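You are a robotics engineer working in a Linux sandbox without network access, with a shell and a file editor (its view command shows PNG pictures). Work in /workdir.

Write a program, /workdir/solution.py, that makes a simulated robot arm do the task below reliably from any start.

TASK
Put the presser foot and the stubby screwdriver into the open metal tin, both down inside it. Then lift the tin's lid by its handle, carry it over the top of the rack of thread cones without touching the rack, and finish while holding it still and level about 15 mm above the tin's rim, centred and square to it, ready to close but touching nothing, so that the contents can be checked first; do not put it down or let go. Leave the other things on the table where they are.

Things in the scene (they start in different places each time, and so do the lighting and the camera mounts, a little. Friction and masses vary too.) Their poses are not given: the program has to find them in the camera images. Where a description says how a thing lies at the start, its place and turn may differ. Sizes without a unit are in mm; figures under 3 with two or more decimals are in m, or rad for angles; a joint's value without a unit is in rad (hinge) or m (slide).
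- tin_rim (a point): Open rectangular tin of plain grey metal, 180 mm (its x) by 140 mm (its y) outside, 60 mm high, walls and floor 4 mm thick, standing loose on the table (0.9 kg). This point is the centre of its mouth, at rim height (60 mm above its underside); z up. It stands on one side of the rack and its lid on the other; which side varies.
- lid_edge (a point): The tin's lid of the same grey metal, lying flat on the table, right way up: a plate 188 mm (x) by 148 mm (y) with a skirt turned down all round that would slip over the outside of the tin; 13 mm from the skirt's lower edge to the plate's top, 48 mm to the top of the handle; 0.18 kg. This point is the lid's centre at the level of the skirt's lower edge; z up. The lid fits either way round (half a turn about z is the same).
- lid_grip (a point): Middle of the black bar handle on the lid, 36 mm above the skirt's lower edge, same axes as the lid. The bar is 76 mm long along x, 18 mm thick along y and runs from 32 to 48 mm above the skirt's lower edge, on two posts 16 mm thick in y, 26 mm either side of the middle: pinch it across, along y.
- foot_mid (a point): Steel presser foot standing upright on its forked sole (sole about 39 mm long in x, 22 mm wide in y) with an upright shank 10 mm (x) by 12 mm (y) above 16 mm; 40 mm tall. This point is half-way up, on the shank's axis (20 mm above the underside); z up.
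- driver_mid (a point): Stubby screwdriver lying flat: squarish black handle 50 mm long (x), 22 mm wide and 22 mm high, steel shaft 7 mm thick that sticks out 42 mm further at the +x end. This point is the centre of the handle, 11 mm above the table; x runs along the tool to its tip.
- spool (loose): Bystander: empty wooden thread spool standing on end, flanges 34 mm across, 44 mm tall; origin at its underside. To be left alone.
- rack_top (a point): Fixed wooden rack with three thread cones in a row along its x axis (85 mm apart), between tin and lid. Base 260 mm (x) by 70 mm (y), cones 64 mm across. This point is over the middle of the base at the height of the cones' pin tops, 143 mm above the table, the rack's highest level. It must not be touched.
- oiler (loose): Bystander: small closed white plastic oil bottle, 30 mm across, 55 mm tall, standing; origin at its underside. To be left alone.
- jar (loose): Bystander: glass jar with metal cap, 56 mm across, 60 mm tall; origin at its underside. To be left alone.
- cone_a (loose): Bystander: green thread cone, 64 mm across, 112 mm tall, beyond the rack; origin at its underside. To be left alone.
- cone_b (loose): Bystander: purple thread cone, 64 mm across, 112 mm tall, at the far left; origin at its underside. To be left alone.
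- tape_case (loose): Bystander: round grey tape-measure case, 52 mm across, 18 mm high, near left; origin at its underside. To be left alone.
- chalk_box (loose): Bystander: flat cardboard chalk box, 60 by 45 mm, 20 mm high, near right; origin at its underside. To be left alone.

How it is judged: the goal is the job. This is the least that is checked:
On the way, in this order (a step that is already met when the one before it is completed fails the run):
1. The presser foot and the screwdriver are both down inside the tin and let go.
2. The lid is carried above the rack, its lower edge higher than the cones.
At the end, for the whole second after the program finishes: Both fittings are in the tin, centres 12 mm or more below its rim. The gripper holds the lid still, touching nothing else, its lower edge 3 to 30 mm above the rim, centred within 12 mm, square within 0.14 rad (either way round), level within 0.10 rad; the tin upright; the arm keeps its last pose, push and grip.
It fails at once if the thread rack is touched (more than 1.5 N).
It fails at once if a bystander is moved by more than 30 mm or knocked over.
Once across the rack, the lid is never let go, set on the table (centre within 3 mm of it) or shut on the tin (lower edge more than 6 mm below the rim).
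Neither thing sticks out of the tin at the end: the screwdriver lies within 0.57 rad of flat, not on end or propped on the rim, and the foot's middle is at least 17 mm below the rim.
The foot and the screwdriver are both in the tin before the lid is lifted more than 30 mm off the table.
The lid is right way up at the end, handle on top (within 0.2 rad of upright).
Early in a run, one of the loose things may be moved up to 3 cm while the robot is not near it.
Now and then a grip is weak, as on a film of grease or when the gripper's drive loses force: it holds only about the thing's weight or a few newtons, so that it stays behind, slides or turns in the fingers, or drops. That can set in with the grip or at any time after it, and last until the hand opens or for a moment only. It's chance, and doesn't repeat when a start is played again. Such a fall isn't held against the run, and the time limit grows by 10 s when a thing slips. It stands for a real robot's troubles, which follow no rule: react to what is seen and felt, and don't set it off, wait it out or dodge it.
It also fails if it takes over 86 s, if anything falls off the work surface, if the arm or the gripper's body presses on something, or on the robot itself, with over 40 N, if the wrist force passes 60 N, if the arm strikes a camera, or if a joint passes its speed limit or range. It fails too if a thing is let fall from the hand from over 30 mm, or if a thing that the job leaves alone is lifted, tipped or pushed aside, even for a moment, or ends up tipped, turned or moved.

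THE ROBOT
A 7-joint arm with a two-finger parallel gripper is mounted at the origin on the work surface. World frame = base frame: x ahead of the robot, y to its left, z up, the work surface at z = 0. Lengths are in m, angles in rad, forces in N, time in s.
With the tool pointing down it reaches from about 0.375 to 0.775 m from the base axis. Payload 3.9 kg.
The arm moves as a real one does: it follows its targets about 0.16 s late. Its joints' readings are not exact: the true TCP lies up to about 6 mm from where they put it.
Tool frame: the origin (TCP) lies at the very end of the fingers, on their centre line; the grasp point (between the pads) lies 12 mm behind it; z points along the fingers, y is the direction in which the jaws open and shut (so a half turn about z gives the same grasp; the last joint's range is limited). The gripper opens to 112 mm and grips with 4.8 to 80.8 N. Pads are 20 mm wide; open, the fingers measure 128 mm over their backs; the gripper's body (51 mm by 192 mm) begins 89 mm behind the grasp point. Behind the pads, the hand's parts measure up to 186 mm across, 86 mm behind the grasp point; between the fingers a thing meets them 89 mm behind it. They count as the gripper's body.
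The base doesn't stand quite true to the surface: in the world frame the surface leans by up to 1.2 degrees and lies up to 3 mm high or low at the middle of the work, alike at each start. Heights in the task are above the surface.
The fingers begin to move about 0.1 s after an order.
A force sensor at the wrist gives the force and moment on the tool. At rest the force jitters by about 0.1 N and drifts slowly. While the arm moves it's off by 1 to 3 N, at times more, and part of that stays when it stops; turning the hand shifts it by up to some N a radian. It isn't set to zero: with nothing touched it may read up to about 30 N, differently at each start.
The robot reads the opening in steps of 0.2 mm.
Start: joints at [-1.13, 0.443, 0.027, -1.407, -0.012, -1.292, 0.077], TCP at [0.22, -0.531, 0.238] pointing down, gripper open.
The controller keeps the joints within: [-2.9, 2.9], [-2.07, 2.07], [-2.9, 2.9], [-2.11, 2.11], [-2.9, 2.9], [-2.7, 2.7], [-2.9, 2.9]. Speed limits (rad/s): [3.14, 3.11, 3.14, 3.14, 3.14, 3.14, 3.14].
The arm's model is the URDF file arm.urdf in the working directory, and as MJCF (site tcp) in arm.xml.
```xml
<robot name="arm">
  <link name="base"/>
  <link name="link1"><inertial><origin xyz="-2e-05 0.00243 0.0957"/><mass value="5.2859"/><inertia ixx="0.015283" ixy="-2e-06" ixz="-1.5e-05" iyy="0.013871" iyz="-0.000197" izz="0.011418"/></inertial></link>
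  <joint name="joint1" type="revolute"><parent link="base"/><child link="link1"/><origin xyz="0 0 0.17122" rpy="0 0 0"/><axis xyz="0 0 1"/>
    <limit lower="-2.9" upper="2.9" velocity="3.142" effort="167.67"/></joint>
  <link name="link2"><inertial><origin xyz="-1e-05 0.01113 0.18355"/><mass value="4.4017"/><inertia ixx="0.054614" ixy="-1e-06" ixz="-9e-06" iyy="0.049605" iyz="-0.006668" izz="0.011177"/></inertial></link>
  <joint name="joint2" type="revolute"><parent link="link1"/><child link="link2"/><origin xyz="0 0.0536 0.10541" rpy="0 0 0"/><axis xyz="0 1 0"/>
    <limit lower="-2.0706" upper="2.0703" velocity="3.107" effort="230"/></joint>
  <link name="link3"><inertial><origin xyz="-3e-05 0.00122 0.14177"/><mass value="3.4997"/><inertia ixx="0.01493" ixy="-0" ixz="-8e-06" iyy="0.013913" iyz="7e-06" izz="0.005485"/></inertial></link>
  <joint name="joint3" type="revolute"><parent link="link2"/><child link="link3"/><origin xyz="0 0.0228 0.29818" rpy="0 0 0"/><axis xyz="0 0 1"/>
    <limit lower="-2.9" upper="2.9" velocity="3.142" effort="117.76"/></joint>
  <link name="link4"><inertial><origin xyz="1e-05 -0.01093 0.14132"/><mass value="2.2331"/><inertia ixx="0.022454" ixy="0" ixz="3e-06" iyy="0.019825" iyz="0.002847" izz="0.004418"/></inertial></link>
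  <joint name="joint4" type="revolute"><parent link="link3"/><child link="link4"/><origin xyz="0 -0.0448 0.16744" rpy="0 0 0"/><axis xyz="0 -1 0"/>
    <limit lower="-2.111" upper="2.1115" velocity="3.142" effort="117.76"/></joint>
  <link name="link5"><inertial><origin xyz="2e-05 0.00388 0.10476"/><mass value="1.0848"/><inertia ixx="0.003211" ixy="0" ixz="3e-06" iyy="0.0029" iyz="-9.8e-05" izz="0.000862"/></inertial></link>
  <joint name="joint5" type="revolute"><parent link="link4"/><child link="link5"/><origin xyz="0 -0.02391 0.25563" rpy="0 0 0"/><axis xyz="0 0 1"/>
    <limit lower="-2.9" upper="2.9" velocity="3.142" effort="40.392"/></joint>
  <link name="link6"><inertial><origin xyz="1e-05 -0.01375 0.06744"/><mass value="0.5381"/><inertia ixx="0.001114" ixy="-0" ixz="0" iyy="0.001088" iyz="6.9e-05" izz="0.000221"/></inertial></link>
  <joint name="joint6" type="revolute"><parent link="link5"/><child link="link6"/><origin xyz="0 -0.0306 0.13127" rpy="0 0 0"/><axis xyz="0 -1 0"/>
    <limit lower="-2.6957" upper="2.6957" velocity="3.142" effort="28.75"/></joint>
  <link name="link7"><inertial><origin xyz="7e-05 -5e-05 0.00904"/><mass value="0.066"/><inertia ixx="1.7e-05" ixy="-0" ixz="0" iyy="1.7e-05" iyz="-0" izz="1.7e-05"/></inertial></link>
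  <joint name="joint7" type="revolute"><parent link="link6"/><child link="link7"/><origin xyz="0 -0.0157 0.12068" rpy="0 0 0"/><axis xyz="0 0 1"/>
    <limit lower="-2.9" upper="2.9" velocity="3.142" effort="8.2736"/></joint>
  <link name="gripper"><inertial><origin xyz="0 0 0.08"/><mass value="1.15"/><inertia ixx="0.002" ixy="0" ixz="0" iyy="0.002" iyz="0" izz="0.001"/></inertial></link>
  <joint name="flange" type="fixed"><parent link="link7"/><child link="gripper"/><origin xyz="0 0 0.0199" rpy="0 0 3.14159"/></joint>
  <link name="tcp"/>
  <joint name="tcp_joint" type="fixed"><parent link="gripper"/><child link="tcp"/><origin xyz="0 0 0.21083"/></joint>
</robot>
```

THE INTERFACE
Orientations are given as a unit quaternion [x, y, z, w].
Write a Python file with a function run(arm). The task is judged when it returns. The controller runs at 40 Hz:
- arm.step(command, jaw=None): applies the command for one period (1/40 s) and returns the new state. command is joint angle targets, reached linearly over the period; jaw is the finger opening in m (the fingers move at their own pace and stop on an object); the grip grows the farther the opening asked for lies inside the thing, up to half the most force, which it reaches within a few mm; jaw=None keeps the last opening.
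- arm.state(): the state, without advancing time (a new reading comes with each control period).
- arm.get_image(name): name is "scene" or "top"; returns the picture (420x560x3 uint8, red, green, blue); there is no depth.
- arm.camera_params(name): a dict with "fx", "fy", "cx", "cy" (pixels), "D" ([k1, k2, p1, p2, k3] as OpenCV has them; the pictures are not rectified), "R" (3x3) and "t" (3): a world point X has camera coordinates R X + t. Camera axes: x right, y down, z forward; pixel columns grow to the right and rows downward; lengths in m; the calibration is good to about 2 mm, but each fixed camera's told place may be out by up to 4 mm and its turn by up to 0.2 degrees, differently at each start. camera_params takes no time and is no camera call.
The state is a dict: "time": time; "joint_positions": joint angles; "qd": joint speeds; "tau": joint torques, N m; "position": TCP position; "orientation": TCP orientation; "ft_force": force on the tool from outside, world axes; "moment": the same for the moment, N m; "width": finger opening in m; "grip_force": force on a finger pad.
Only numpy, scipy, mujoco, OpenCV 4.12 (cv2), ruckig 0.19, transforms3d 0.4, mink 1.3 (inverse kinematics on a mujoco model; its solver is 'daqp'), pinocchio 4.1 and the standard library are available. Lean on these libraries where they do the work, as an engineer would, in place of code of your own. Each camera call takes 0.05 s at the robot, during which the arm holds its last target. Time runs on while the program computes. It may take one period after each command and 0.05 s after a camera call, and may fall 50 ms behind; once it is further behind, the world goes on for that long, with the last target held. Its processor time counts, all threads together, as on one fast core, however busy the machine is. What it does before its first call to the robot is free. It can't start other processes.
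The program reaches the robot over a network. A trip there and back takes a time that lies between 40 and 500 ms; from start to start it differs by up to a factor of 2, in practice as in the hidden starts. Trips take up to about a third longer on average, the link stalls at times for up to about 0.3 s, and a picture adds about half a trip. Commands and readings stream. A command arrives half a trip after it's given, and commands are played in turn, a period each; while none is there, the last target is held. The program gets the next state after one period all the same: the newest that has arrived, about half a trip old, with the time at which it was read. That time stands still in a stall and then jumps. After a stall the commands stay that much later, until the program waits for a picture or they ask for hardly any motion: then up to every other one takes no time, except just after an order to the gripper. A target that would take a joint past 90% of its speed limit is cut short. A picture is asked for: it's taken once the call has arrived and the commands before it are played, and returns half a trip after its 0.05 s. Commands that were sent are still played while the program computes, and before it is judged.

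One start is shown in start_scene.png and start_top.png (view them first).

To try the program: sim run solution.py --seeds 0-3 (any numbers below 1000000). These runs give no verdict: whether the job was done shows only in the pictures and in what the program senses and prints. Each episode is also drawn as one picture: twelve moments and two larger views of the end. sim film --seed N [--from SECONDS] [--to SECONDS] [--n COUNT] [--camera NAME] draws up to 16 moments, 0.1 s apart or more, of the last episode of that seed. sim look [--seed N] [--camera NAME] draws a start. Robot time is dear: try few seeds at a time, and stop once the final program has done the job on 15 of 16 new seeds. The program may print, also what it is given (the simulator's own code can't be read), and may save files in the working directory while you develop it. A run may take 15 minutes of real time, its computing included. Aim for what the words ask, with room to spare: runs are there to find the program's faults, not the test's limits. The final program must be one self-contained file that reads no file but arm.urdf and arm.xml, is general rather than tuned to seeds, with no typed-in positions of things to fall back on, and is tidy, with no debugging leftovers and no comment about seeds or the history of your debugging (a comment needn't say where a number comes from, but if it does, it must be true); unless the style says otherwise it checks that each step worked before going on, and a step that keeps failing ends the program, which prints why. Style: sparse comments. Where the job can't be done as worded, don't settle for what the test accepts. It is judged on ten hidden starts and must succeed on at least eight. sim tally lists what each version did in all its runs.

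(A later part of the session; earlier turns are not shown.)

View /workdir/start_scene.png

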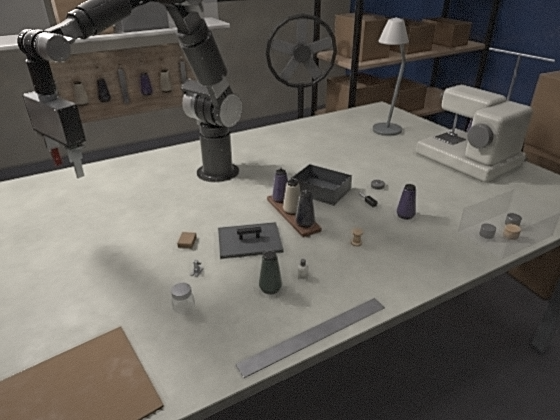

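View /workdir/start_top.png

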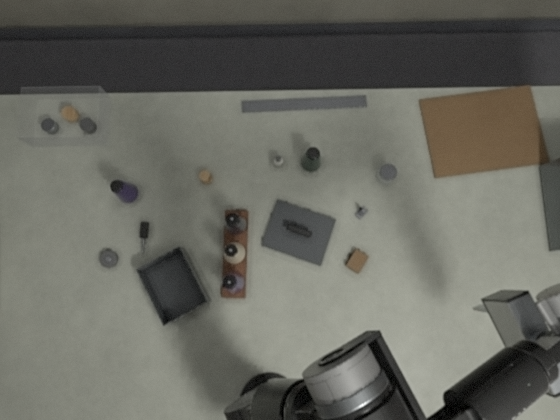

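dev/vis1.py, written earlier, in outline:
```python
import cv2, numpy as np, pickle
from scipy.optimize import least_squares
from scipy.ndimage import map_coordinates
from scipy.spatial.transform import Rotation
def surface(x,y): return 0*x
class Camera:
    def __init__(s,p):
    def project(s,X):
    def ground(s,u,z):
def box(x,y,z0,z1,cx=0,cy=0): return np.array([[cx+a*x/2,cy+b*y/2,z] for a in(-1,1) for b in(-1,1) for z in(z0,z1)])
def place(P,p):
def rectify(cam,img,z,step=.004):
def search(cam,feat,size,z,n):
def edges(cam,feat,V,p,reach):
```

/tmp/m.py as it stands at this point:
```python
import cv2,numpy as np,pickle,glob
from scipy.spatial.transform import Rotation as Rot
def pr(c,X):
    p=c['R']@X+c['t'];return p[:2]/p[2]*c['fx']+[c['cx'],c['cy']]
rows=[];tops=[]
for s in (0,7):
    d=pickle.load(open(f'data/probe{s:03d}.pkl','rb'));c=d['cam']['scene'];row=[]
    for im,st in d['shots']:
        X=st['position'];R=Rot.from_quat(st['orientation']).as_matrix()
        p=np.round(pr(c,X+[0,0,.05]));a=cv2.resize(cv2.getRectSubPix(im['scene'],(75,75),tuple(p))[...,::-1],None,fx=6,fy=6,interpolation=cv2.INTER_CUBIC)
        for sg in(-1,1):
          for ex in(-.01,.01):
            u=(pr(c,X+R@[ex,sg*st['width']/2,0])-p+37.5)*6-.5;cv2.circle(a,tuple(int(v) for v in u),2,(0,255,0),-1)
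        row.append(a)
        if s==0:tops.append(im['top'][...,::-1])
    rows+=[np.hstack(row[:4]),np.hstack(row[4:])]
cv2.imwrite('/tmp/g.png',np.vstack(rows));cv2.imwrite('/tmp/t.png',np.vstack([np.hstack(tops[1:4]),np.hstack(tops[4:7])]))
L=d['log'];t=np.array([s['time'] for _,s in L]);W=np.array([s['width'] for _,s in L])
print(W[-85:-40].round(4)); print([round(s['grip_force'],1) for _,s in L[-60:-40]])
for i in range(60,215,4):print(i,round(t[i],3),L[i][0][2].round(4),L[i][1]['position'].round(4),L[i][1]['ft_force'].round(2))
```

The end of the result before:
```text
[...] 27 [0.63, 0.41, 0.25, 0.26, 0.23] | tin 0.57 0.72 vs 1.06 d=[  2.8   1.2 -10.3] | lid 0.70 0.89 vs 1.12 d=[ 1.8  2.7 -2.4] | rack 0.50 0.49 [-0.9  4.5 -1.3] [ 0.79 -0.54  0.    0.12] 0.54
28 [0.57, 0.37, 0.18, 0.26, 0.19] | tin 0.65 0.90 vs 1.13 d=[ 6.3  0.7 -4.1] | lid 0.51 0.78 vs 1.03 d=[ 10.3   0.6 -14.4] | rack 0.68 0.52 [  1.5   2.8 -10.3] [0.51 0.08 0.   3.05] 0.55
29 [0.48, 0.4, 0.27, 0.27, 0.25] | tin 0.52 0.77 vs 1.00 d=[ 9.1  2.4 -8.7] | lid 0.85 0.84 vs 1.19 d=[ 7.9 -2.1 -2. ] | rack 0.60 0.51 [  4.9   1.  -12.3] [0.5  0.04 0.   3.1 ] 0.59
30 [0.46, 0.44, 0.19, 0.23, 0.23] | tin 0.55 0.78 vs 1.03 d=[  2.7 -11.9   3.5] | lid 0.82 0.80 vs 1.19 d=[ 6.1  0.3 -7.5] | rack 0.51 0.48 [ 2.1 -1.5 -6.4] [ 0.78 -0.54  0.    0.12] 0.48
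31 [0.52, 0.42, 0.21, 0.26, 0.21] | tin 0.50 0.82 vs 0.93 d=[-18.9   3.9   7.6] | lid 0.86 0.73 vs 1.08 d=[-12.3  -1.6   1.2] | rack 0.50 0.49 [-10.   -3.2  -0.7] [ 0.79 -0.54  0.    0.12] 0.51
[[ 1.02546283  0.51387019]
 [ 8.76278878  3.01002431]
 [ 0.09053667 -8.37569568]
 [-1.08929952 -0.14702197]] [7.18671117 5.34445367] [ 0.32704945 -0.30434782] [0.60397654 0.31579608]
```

```bash
cd /workdir; cat > /tmp/m.py <<'E'
import sys;sys.path.insert(0,'dev')
from vis1 import *
rows=[]
for s in (0,7):
  d=pickle.load(open(f'data/probe{s:03d}.pkl','rb'))
  for n in('top','scene'):
    c=Camera(d['cam'][n]);row=[]
    for im,st in [d['shots'][i] for i in(0,1,2,4)]:
        X=st['position'];R=Rotation.from_quat(st['orientation']).as_matrix()
        p=np.round(c.project(X+[0,0,.11]));a=cv2.resize(cv2.getRectSubPix(im[n],(111,111),tuple(p))[...,::-1],None,fx=4,fy=4,interpolation=cv2.INTER_CUBIC)
        V=box(.051,.192,-.19,-.101);u=(c.project(V@R.T+X)-p+55.5)*4-.5
        for v in u: cv2.circle(a,tuple(int(k) for k in v),2,(0,255,0),-1)
        row.append(a)
    rows.append(np.hstack(row))
cv2.imwrite('/tmp/g.png',np.vstack(rows))
E
python /tmp/m.py
```

View /tmp/g.png

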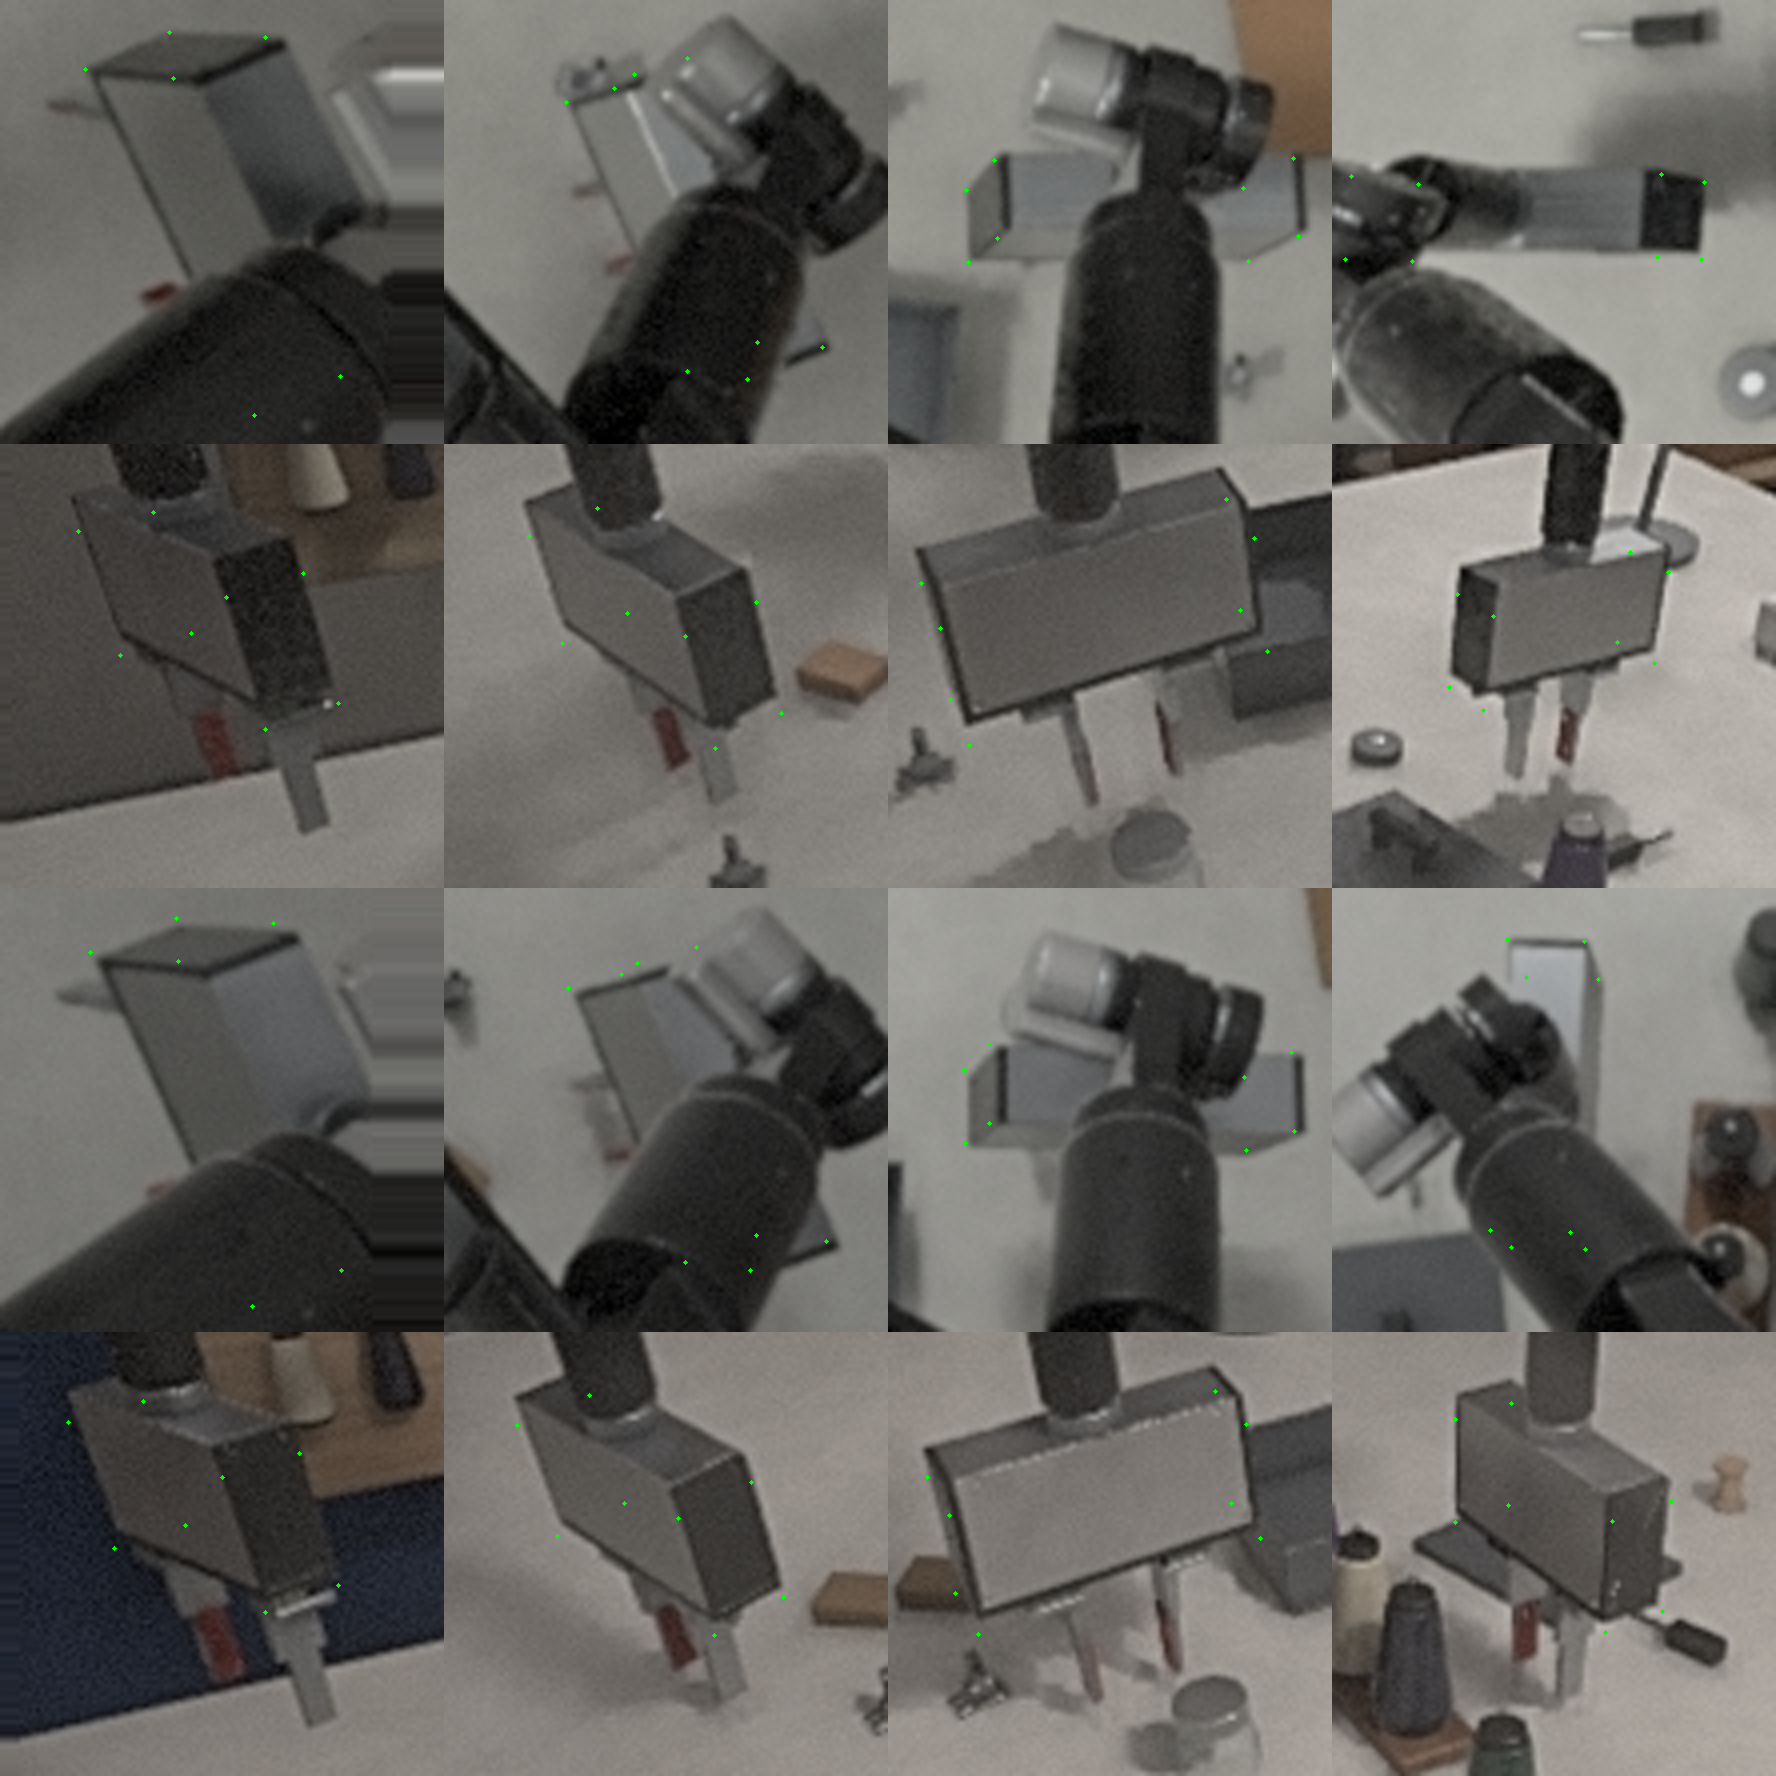

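```bash
cd /workdir; python - <<'E'
import numpy as np
D=np.array([[.38,-.52,.0060],[.53,-.32,.0047],[.73,-.18,.0032],[.57,.14,.0038],[.5,.38,.0044],[.38,-.48,.0057],[.58,-.36,.0048],[.74,-.1,.003],[.39,.43,.0048],[.63,.44,.004],[.33,-.55,.0065]])
A=np.c_[np.ones(len(D)),D[:,:2]];c=np.linalg.lstsq(A,D[:,2],rcond=None)[0];print(c,((A@c-D[:,2])*1e3).round(2))
E
cat > dev/a_geom.py <<'E'
"""Puts the presser foot and the screwdriver into the tin, then holds the lid just above it."""
from collections import namedtuple
from itertools import product

import cv2
import mink
import mujoco
import numpy as np
from scipy.optimize import least_squares
from scipy.spatial.transform import Rotation

cv2.setNumThreads(1)

# Everything is planned in the table's frame. A pose is (x, y, z, yaw, pitch, roll);
# the hand points straight down at zero pitch and roll.
# The table's frame in the arm's, calibrated by touching the surface with the fingers.
TABLE_R = Rotation.from_rotvec([-0.0008, 0.0066, 0]).as_matrix()
TABLE_T = np.array([0, 0, 0.0081])
FLIP = np.diag([1.0, -1.0, -1.0])


class Failure(Exception):
    pass


def pose(x=0.0, y=0.0, z=0.0, yaw=0.0, pitch=0.0, roll=0.0):
    return np.array([x, y, z, yaw, pitch, roll], float)


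def rotation(p):
    (ca, cb, cc), (sa, sb, sc) = np.cos(p[3:]), np.sin(p[3:])
    return np.array([[ca * cb, ca * sb * sc - sa * cc, ca * sb * cc + sa * sc],
                     [sa * cb, sa * sb * sc + ca * cc, sa * sb * cc - ca * sc],
                     [-sb, cb * sc, cb * cc]])


def pose_of(position, R):
    return np.r_[position, np.arctan2(R[1, 0], R[0, 0]), -np.arcsin(R[2, 0]), np.arctan2(R[2, 1], R[2, 2])]


def place(points, p):
    return points @ rotation(p).T + p[:3]


def compose(a, b):
    return pose_of(place(b[:3], a), rotation(a) @ rotation(b))


def invert(p):
    return pose_of(-p[:3] @ rotation(p), rotation(p).T)


def wrap(angle, period=2 * np.pi):
    return (angle + period / 2) % period - period / 2


def box(length, width, z0, z1, x=0.0, y=0.0):
    """Corners in m, from sizes in mm."""
    return np.array(list(product((x - length / 2, x + length / 2), (y - width / 2, y + width / 2), (z0, z1)))) / 1000


def drum(d0, d1, z0, z1, x=0.0):
    """Corners in m of an upright truncated cone, from diameters and heights in mm."""
    return np.array([[x + d / 2 * np.cos(a), d / 2 * np.sin(a), z]
                     for a in np.arange(16) * np.pi / 8 for d, z in ((d0, z0), (d1, z1))]) / 1000


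# A convex part and its look: how far it stands out from the table in brightness and in brownness.
Part = namedtuple('Part', 'corners contrast brown', defaults=(0.6, 0.0))
CONE = [Part(drum(50, 64, 0, 14)), Part(drum(64, 36, 14, 106)), Part(drum(34, 34, 106, 112), 0.7)]
SHAPES = {
    'tin': [Part(box(180, 140, 0, 60))],
    'lid': [Part(box(188, 148, 0, 13)), Part(box(76, 18, 13, 48))],
    'rack': [Part(box(260, 70, 0, 16))] + [Part(corners) for x in (-85, 0, 85) for corners in (
        drum(64, 64, 16, 34, x), drum(64, 36, 34, 134, x), drum(8, 8, 134, 143, x))],
    'cone_a': CONE,
    'cone_b': CONE,
    'driver': [Part(box(42, 7, 7.5, 14.5, 46), 0.35), Part(box(50, 22, 0, 22), 0.7)],
    'chalk_box': [Part(box(60, 45, 0, 20), 0.3, 0.5)],
    'spool': [Part(drum(34, 34, 0, 4), 0.2, 0.5), Part(drum(20, 20, 4, 40), 0.35, 0.5),
              Part(drum(34, 34, 40, 44), 0.1, 0.5)],
    'tape_case': [Part(drum(52, 52, 0, 18), 0.45), Part(drum(16, 16, 18, 19), 0.25)],
    'jar': [Part(drum(56, 56, 0, 50), 0.12), Part(drum(54, 54, 50, 60), 0.3)],
    'oiler': [Part(drum(30, 30, 0, 38), 0.22), Part(drum(28, 28, 38, 39), 0.05), Part(drum(13, 13, 39, 55), 0.5)],
    'foot': [Part(box(39, 22, 0, 4, 5), 0.4), Part(box(14, 16, 4, 16), 0.35), Part(box(10, 12, 16, 40), 0.3),
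             Part(box(7, 10, 30, 37, 0, 11), 0.6)],
}
HAND_SHELL = box(51, 192, 110, 209)
# Capsules that cover the arm in the pictures: link, two ends in its frame, radius.
ARM_CAPSULES = [
    ('link1', (0, 0, -0.15), (0, 0, 0.1), 0.09), ('link1', (0, -0.08, 0.105), (0, 0.08, 0.105), 0.08),
    ('link2', (0, 0.02, 0), (0, 0.02, 0.3), 0.07), ('link3', (0, 0, 0), (0, 0, 0.167), 0.06),
    ('link4', (0, -0.01, 0), (0, 0.09, 0), 0.075), ('link4', (0, -0.024, 0), (0, -0.024, 0.24), 0.05),
    ('link5', (0, -0.01, 0), (0, -0.01, 0.13), 0.045), ('link6', (0, -0.005, 0), (0, 0.06, 0), 0.042),
    ('link6', (0, -0.016, 0), (0, -0.016, 0.115), 0.032),
]


def hand_boxes(opening):
    """The fingers and the body, in the hand's frame."""
    gap = opening * 500
    return [box(20, 8, 0, 52, 0, side * (gap + 4)) for side in (-1, 1)] + [
        box(34, 12, 52, 98, 0, side * (gap + 6)) for side in (-1, 1)] + [box(51, 192, 98, 211)]
E
cat > dev/b_cam.py <<'E'


class Camera:
    def __init__(self, params):
        self.told_R = params['R'] @ TABLE_R
        self.told_t = params['R'] @ TABLE_T + params['t']
        self.focal = np.array([params['fx'], params['fy']])
        self.centre = np.array([params['cx'], params['cy']])
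        self.k1 = params['D'][0]
        self.correct(np.zeros(6))

    def correct(self, error):
        """Applies a mounting error: a shift and a turn in the camera's axes."""
        turn = cv2.Rodrigues(error[3:])[0]
        self.error, self.R, self.t = error.copy(), turn @ self.told_R, turn @ self.told_t + error[:3]
        self.eye = -self.t @ self.R

    def project(self, points):
        p = points @ self.R.T + self.t
        n = p[..., :2] / p[..., 2:]
        return n * (1 + self.k1 * (n * n).sum(-1, keepdims=True)) * self.focal + self.centre

    def ground(self, pixel, z):
        ray = np.r_[(pixel - self.centre) / self.focal, 1] @ self.R
        return self.eye + ray * (z - self.eye[2]) / ray[2]


def fill(canvas, pixels, value=1):
    hull = cv2.convexHull(np.round(pixels * 16).astype(np.int32))
    cv2.fillConvexPoly(canvas, hull, value, cv2.LINE_8, 4)


def sample(image, pixels):
    return cv2.remap(image, pixels.astype(np.float32), None, cv2.INTER_LINEAR)


def lookup(mask, pixels):
    """Mask values at the pixels; true outside the picture."""
    return cv2.remap(mask, pixels[None].astype(np.float32), None, cv2.INTER_NEAREST, borderValue=1)[0] > 0


def grow(mask, pixels):
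    return cv2.dilate(mask, cv2.getStructuringElement(cv2.MORPH_ELLIPSE, (2 * pixels + 1,) * 2))


def table_grid(step, z=0.0):
    x, y = np.meshgrid(np.arange(0.2, 0.86, step), np.arange(-0.6, 0.6, step), indexing='ij')
    return np.stack([x, y, np.full_like(x, z)], -1)


def arm_masks(camera, capsules, hand, opening):
    """Where the arm is in the picture, without and with the hand."""
    arm = np.zeros((420, 560), np.uint8)
    ring = drum(2000, 2000, 0, 0)[::2] @ camera.R
    for a, b, radius in capsules:
        fill(arm, camera.project(np.vstack([a + radius * ring, b + radius * ring])))
    robot = arm.copy()
    for corners in hand_boxes(opening):
        fill(robot, camera.project(place(corners, hand)))
    return arm, grow(robot, 2)


class View:
    """One picture, with colours relative to the table's."""

    def __init__(self, camera, image, capsules, hand, opening):
        self.camera, self.hand = camera, hand
        self.arm, self.robot = arm_masks(camera, capsules, hand, opening)
        pixels = camera.project(table_grid(0.02)).reshape(-1, 2)
        pixels = pixels[~lookup(self.robot, pixels)]
        self.rgb = (image / np.median(sample(image, pixels[None])[0], 0)).astype(np.float32)
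        self.dark = -2 * np.sqrt(np.clip(self.rgb.mean(2), 0.1, 1.1))

    def cover(self, things, margin=1):
        """Where the robot or one of the things is in the picture."""
        mask = np.zeros_like(self.robot)
        for name, p in things.items():
            for part in SHAPES[name]:
                fill(mask, self.camera.project(place(part.corners, p)))
        return grow(mask, margin) | self.robot


def without(things, *names):
    return {name: p for name, p in things.items() if name not in names}


# ---- Large boxes are found by their edges ----

Edges = namedtuple('Edges', 'camera points normals pixels weights')


def outline(camera, corners, p, blocked):
    """Points along a box's unblocked silhouette, their pixels and the outward normals there."""
    uv = camera.project(place(corners, p))
    hull = cv2.convexHull(uv.astype(np.float32), returnPoints=False).ravel()
    points, normals = [], []
    for i, j in zip(hull, np.roll(hull, -1)):
        run = uv[j] - uv[i]
        length = np.hypot(*run)
        t = np.arange(2, length - 1.5, 1.5)[:, None] / length
        points.append(corners[i] + t * (corners[j] - corners[i]))
        normals.append(np.tile([run[1] / length, -run[0] / length], (len(t), 1)))
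    points, normals = np.vstack(points), np.vstack(normals)
    pixels = camera.project(place(points, p))
    free = ~lookup(blocked, pixels)
    return points[free], pixels[free], normals[free]


def step_strength(view, pixels, normals):
    """How much darker the picture is just inside than just outside."""
    return sample(view.dark, pixels - 0.8 * normals) - sample(view.dark, pixels + 0.8 * normals)


def support(view, corners, p, blocked):
    """Number of outline points that lie on an edge in the picture, and number of points in view."""
    _, pixels, normals = outline(view.camera, corners, p, blocked)
    if not len(pixels):
        return np.zeros(2)
    return np.array([np.clip(step_strength(view, pixels[None], normals[None]) / 0.15, 0, 1).sum(), len(pixels)])


def find_edges(view, corners, p, blocked, reach):
    """The strongest edge within reach of each outline point, after the best shift of the whole outline."""
    points, pixels, normals = outline(view.camera, corners, p, blocked)
    if len(points) < 8:
        return Edges(view.camera, points, normals, pixels, np.zeros(len(points)))
    if reach > 2:
        shifts = np.array(list(product(np.arange(-reach, reach + 0.1, 0.5), repeat=2)))
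        steps = step_strength(view, pixels + shifts[:, None], normals)
        score = np.clip(steps / 0.25, 0, 1).mean(1) - 0.002 * (shifts ** 2).sum(1)
        pixels = pixels + shifts[score.argmax()]
    offsets = np.arange(-2, 2.01, 0.2)
    steps = step_strength(view, pixels + offsets[:, None, None] * normals, normals)
    offset = offsets[steps.argmax(0)]
    weights = np.clip(steps.max(0) / 0.2, 0, 1) ** 2 * (abs(offset) < 1.9)
    return Edges(view.camera, points, normals, pixels + offset[:, None] * normals, weights)


def edge_errors(edges, p):
    """Weighted distances of the outline from its edges, flattened for outliers."""
    d = ((edges.camera.project(place(edges.points, p)) - edges.pixels) * edges.normals).sum(1)
    return 0.35 * edges.weights * np.sign(d) * np.sqrt(np.log1p(d * d))


def fit_box(views, corners, p, blocked, spread, reach=4):
    """Refines a pose; spread is how far it may plausibly be out, in its own frame."""
    free = np.flatnonzero(spread)
    scale = np.eye(6)[free] * spread
    x = np.zeros(len(free))
    for r in (reach, 2, 2):
        seen = [find_edges(v, corners, compose(p, x @ scale), b, r) for v, b in zip(views, blocked)]

        def errors(x):
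            q = compose(p, x @ scale)
            return np.concatenate([x] + [edge_errors(e, q) for e in seen])

        x = least_squares(errors, x, max_nfev=8).x
    return compose(p, x @ scale)


def find_rectangles(view, feature, corners, count):
    """The best places for a box on the table, by where a ring of its size has more of the feature inside."""
    grid = table_grid(0.005, corners[:, 2].max())
    flat = sample(feature, view.camera.project(grid))
    hidden = sample(view.robot, view.camera.project(grid)) > 0
    flat[hidden] = np.median(flat)
    a, b = np.mgrid[-32:33, -32:33] * 0.005
    yaws = np.radians(np.arange(0, 180, 5))
    scores = []
    for c, s in zip(np.cos(yaws), np.sin(yaws)):
        d = np.maximum(abs(a * c + b * s) - corners[:, 0].max(), abs(b * c - a * s) - corners[:, 1].max())
        ring = -d * np.exp(-(d / 0.012) ** 2)
        ring /= np.where(ring > 0, ring[ring > 0].sum(), -ring[ring < 0].sum())
        scores.append(cv2.filter2D(flat, -1, ring.astype(np.float32)))
    best, turn = np.max(scores, 0), yaws[np.argmax(scores, 0)]
    found = []
    for _ in range(count):
        i = np.unravel_index(best.argmax(), best.shape)
        found.append(pose(*grid[i][:2], 0, turn[i]))
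        best[np.linalg.norm(grid - grid[i], axis=-1) < 0.12] = -np.inf
    return found
E
cat > dev/lib.py <<'E'
import pickle,sys,time
import numpy as np, cv2, mujoco
def load(*parts):
    g={};exec(compile(''.join(open(f'/workdir/dev/{p}.py').read() for p in parts),'all','exec'),g);return g
M=mujoco.MjModel.from_xml_path('/workdir/arm.xml');D=mujoco.MjData(M)
Q0=np.array([-1.13011193,0.44352219,0.02748379,-1.40802411,-0.01210423,-1.29160104,0.07700506])
def armgeo(g,q):
    D.qpos[:]=q;mujoco.mj_kinematics(M,D);R,T=g['TABLE_R'],g['TABLE_T']
    caps=[(*[(D.body(n).xpos+D.body(n).xmat.reshape(3,3)@e-T)@R for e in(a,b)],r) for n,a,b,r in g['ARM_CAPSULES']]
    return caps,g['pose_of']((D.site('tcp').xpos-T)@R,R.T@D.site('tcp').xmat.reshape(3,3)@g['FLIP'])
def draw(g,v,things,k=3,extra=[]):
    a=cv2.resize(np.clip(v.rgb[...,::-1]*175,0,255).astype('u1'),None,fx=k,fy=k,interpolation=cv2.INTER_CUBIC)
    col={'foot':(0,0,255),'driver':(0,255,255),'oiler':(255,255,0)}
    for n,c in [(n,g['place'](pt.corners,p)) for n,p in things.items() for pt in g['SHAPES'][n]]+[('x',e) for e in extra]:
        h=cv2.convexHull((((v.camera.project(c)+.5)*k-.5)*16).astype('i4'));cv2.polylines(a,[h],True,col.get(n[:6].strip('_'),col.get(n[:4],(0,200,0))),1,cv2.LINE_AA,4)
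    return a
E
cat > /tmp/m.py <<'E'
import sys;sys.path.insert(0,'dev')
from lib import *
g=load('a_geom','b_cam');globals().update(g)
d=pickle.load(open('data/probe000.pkl','rb'));rows=[]
for n in('top','scene'):
    row=[]
    for i in(0,2,3):
        im,st=d['shots'][i];v=View(Camera(d['cam'][n]),im[n],*armgeo(g,st['joint_positions']),st['width']);a=im[n][...,::-1].copy()
        cv2.drawContours(a,cv2.findContours(v.robot,0,1)[0],-1,(0,255,0));cv2.drawContours(a,cv2.findContours(v.arm,0,1)[0],-1,(0,0,255));row.append(a)
    rows.append(np.hstack(row))
cv2.imwrite('/tmp/g.png',np.vstack(rows))
# shell dims by bundle over the probe shots
for s in(0,7):
    d=pickle.load(open(f'data/probe{s:03d}.pkl','rb'));C={n:Camera(d['cam'][n]) for n in('top','scene')}
    V=[[View(C[n],im[n],*armgeo(g,st['joint_positions']),st['width']) for n in C] for im,st in d['shots']]
    v=V[0][0];cs=find_rectangles(v,v.dark,SHAPES['lid'][0].corners,2);B={}
    for p in cs:
        R={n:fit_box(V[0],SHAPES[n][0].corners,p,[w.robot for w in V[0]],np.array([.02,.02,0,.1,0,0]),5) for n in('tin','lid')}
        sc={n:sum(np.divide(*support(w,SHAPES[n][0].corners,R[n],w.robot)) for w in V[0]) for n in R};n=max(sc,key=sc.get);B[n]=R[n];print(sc)
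    x=np.zeros(22)
    for it,r in enumerate((5,4,2,2)):
        def shell(x):return box(51+x[18]*2,192+x[19]*2,110+x[20]*3,209+x[21]*3)
        def bp(x,i,n):return B[n]+np.r_[x[12+3*i:14+3*i]*.02,0,x[14+3*i]*.1,0,0]
        S0=shell(x)
        H=[(find_edges(w,S0,w.hand,w.arm,r),w.hand) for vs in V[1:7] for w in vs]
        E=[(find_edges(w,SHAPES[n][0].corners,bp(x,i,n),w.robot,r),i,n) for i,n in enumerate(B) for w in V[0]]
        def f(x):
            for i,c in enumerate(C.values()):c.correct(x[6*i:6*i+6]*np.r_[[.0025]*3,[.002]*3])
            S=shell(x);m=lambda P:(P-S0[0])/(S0[7]-S0[0])*(S[7]-S[0])+S[0]
            return np.concatenate([x]+[edge_errors(e._replace(points=m(e.points)),h) for e,h in H]+[edge_errors(e,bp(x,i,n)) for e,i,n in E])
        x=least_squares(f,x,max_nfev=20).x;f(x)
    print(x.round(2),shell(x)[[0,7]]*1000)
    S=shell(x)
    for vs in V[:7]:
        p=fit_box(vs,S,vs[0].hand,[w.arm for w in vs],np.array([.005,.005,.005,0,0,0]),3);print(vs[0].hand.round(2),((p-vs[0].hand)*1000).round(1)[:3],[support(w,S,p,w.arm).round() for w in vs])
E
python /tmp/m.py
```

View /tmp/g.png

```text
[ 0.00798715 -0.00658453 -0.00086452] [-0.07  0.07  0.14  0.31 -0.03  0.2  -0.32  0.2   0.25 -0.54 -0.21]
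{'tin': np.float64(1.3550503372300602), 'lid': np.float64(0.7745499985176731)}
{'tin': np.float64(1.4432306364842942), 'lid': np.float64(1.5466397647049281)}
[ 0.29 -0.54  0.82  0.28  0.16  1.09 -0.61 -1.    0.65  0.93  0.15  0.8
  0.4  -0.07 -0.03 -0.09 -0.04  0.06 -0.57 -0.73 -0.64  0.26] [[-24.9337095  -95.27030167 108.09477899]
 [ 24.9337095   95.27030167 209.77081262]]
[ 0.22 -0.53  0.23 -1.18 -0.    0.01] [-0.3  0.5 -4.9] [array([94., 97.]), array([ 75., 103.])]
[ 0.38 -0.48  0.01 -1.2  -0.    0.01] [-2.2  0.7 -2. ] [array([22., 44.]), array([97., 98.])]
[ 0.58 -0.36  0.02  0.   -0.01  0.  ] [-1.7  1.8 -1. ] [array([52., 54.]), array([124., 136.])]
[ 0.74 -0.1   0.02 -1.57  0.    0.01] [-1.6 -1.7 -0.8] [array([ 6., 15.]), array([ 79., 110.])]
[ 0.39  0.43  0.02  0.   -0.01  0.  ] [ 1.1 -0.3  0.7] [array([64., 72.]), array([76., 84.])]
[ 0.63  0.44  0.02  1.57 -0.   -0.01] [-0.9  0.2  1.6] [array([53., 55.]), array([73., 98.])]
[ 0.63  0.44  0.2   1.57 -0.   -0.01] [ 0.9 -0.4 -0.6] [array([70., 77.]), array([ 78., 108.])]
{'tin': np.float64(1.555478944263006), 'lid': np.float64(1.0718841995107575)}
{'tin': np.float64(1.1632652649512658), 'lid': np.float64(1.876898659600152)}
[ 0.68  0.88  1.9  -0.95  0.49  0.44 -0.46 -0.28  1.51 -0.27  0.15  0.91
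 -0.08  0.1   0.01  0.16  0.19 -0.01 -0.28 -0.59 -0.74  0.44] [[-25.21638261 -95.41031787 107.78527325]
 [ 25.21638261  95.41031787 210.32753518]]
[ 0.22 -0.53  0.23 -1.18 -0.    0.01] [0.7 0.7 0. ] [array([83., 90.]), array([ 40., 107.])]
[ 0.38 -0.52  0.01 -1.2  -0.    0.01] [-0.4  1.2 -0.2] [array([49., 52.]), array([102., 103.])]
[ 0.53 -0.32  0.02  0.   -0.01  0.  ] [-0.2  1.   0.3] [array([49., 51.]), array([121., 131.])]
[ 0.73 -0.18  0.02 -1.57  0.    0.01] [-1.6 -0.2 -0.2] [array([11., 11.]), array([ 70., 112.])]
[ 0.57  0.14  0.02  1.57 -0.   -0.01] [-0.3 -1.1  0.6] [array([34., 37.]), array([94., 95.])]
[ 0.5   0.38  0.02  1.57 -0.   -0.01] [ 0.3 -1.3  0.4] [array([38., 52.]), array([86., 90.])]
[ 0.5   0.38  0.2   1.57 -0.   -0.01] [ 0.5 -0.3 -1. ] [array([73., 75.]), array([70., 98.])]
```

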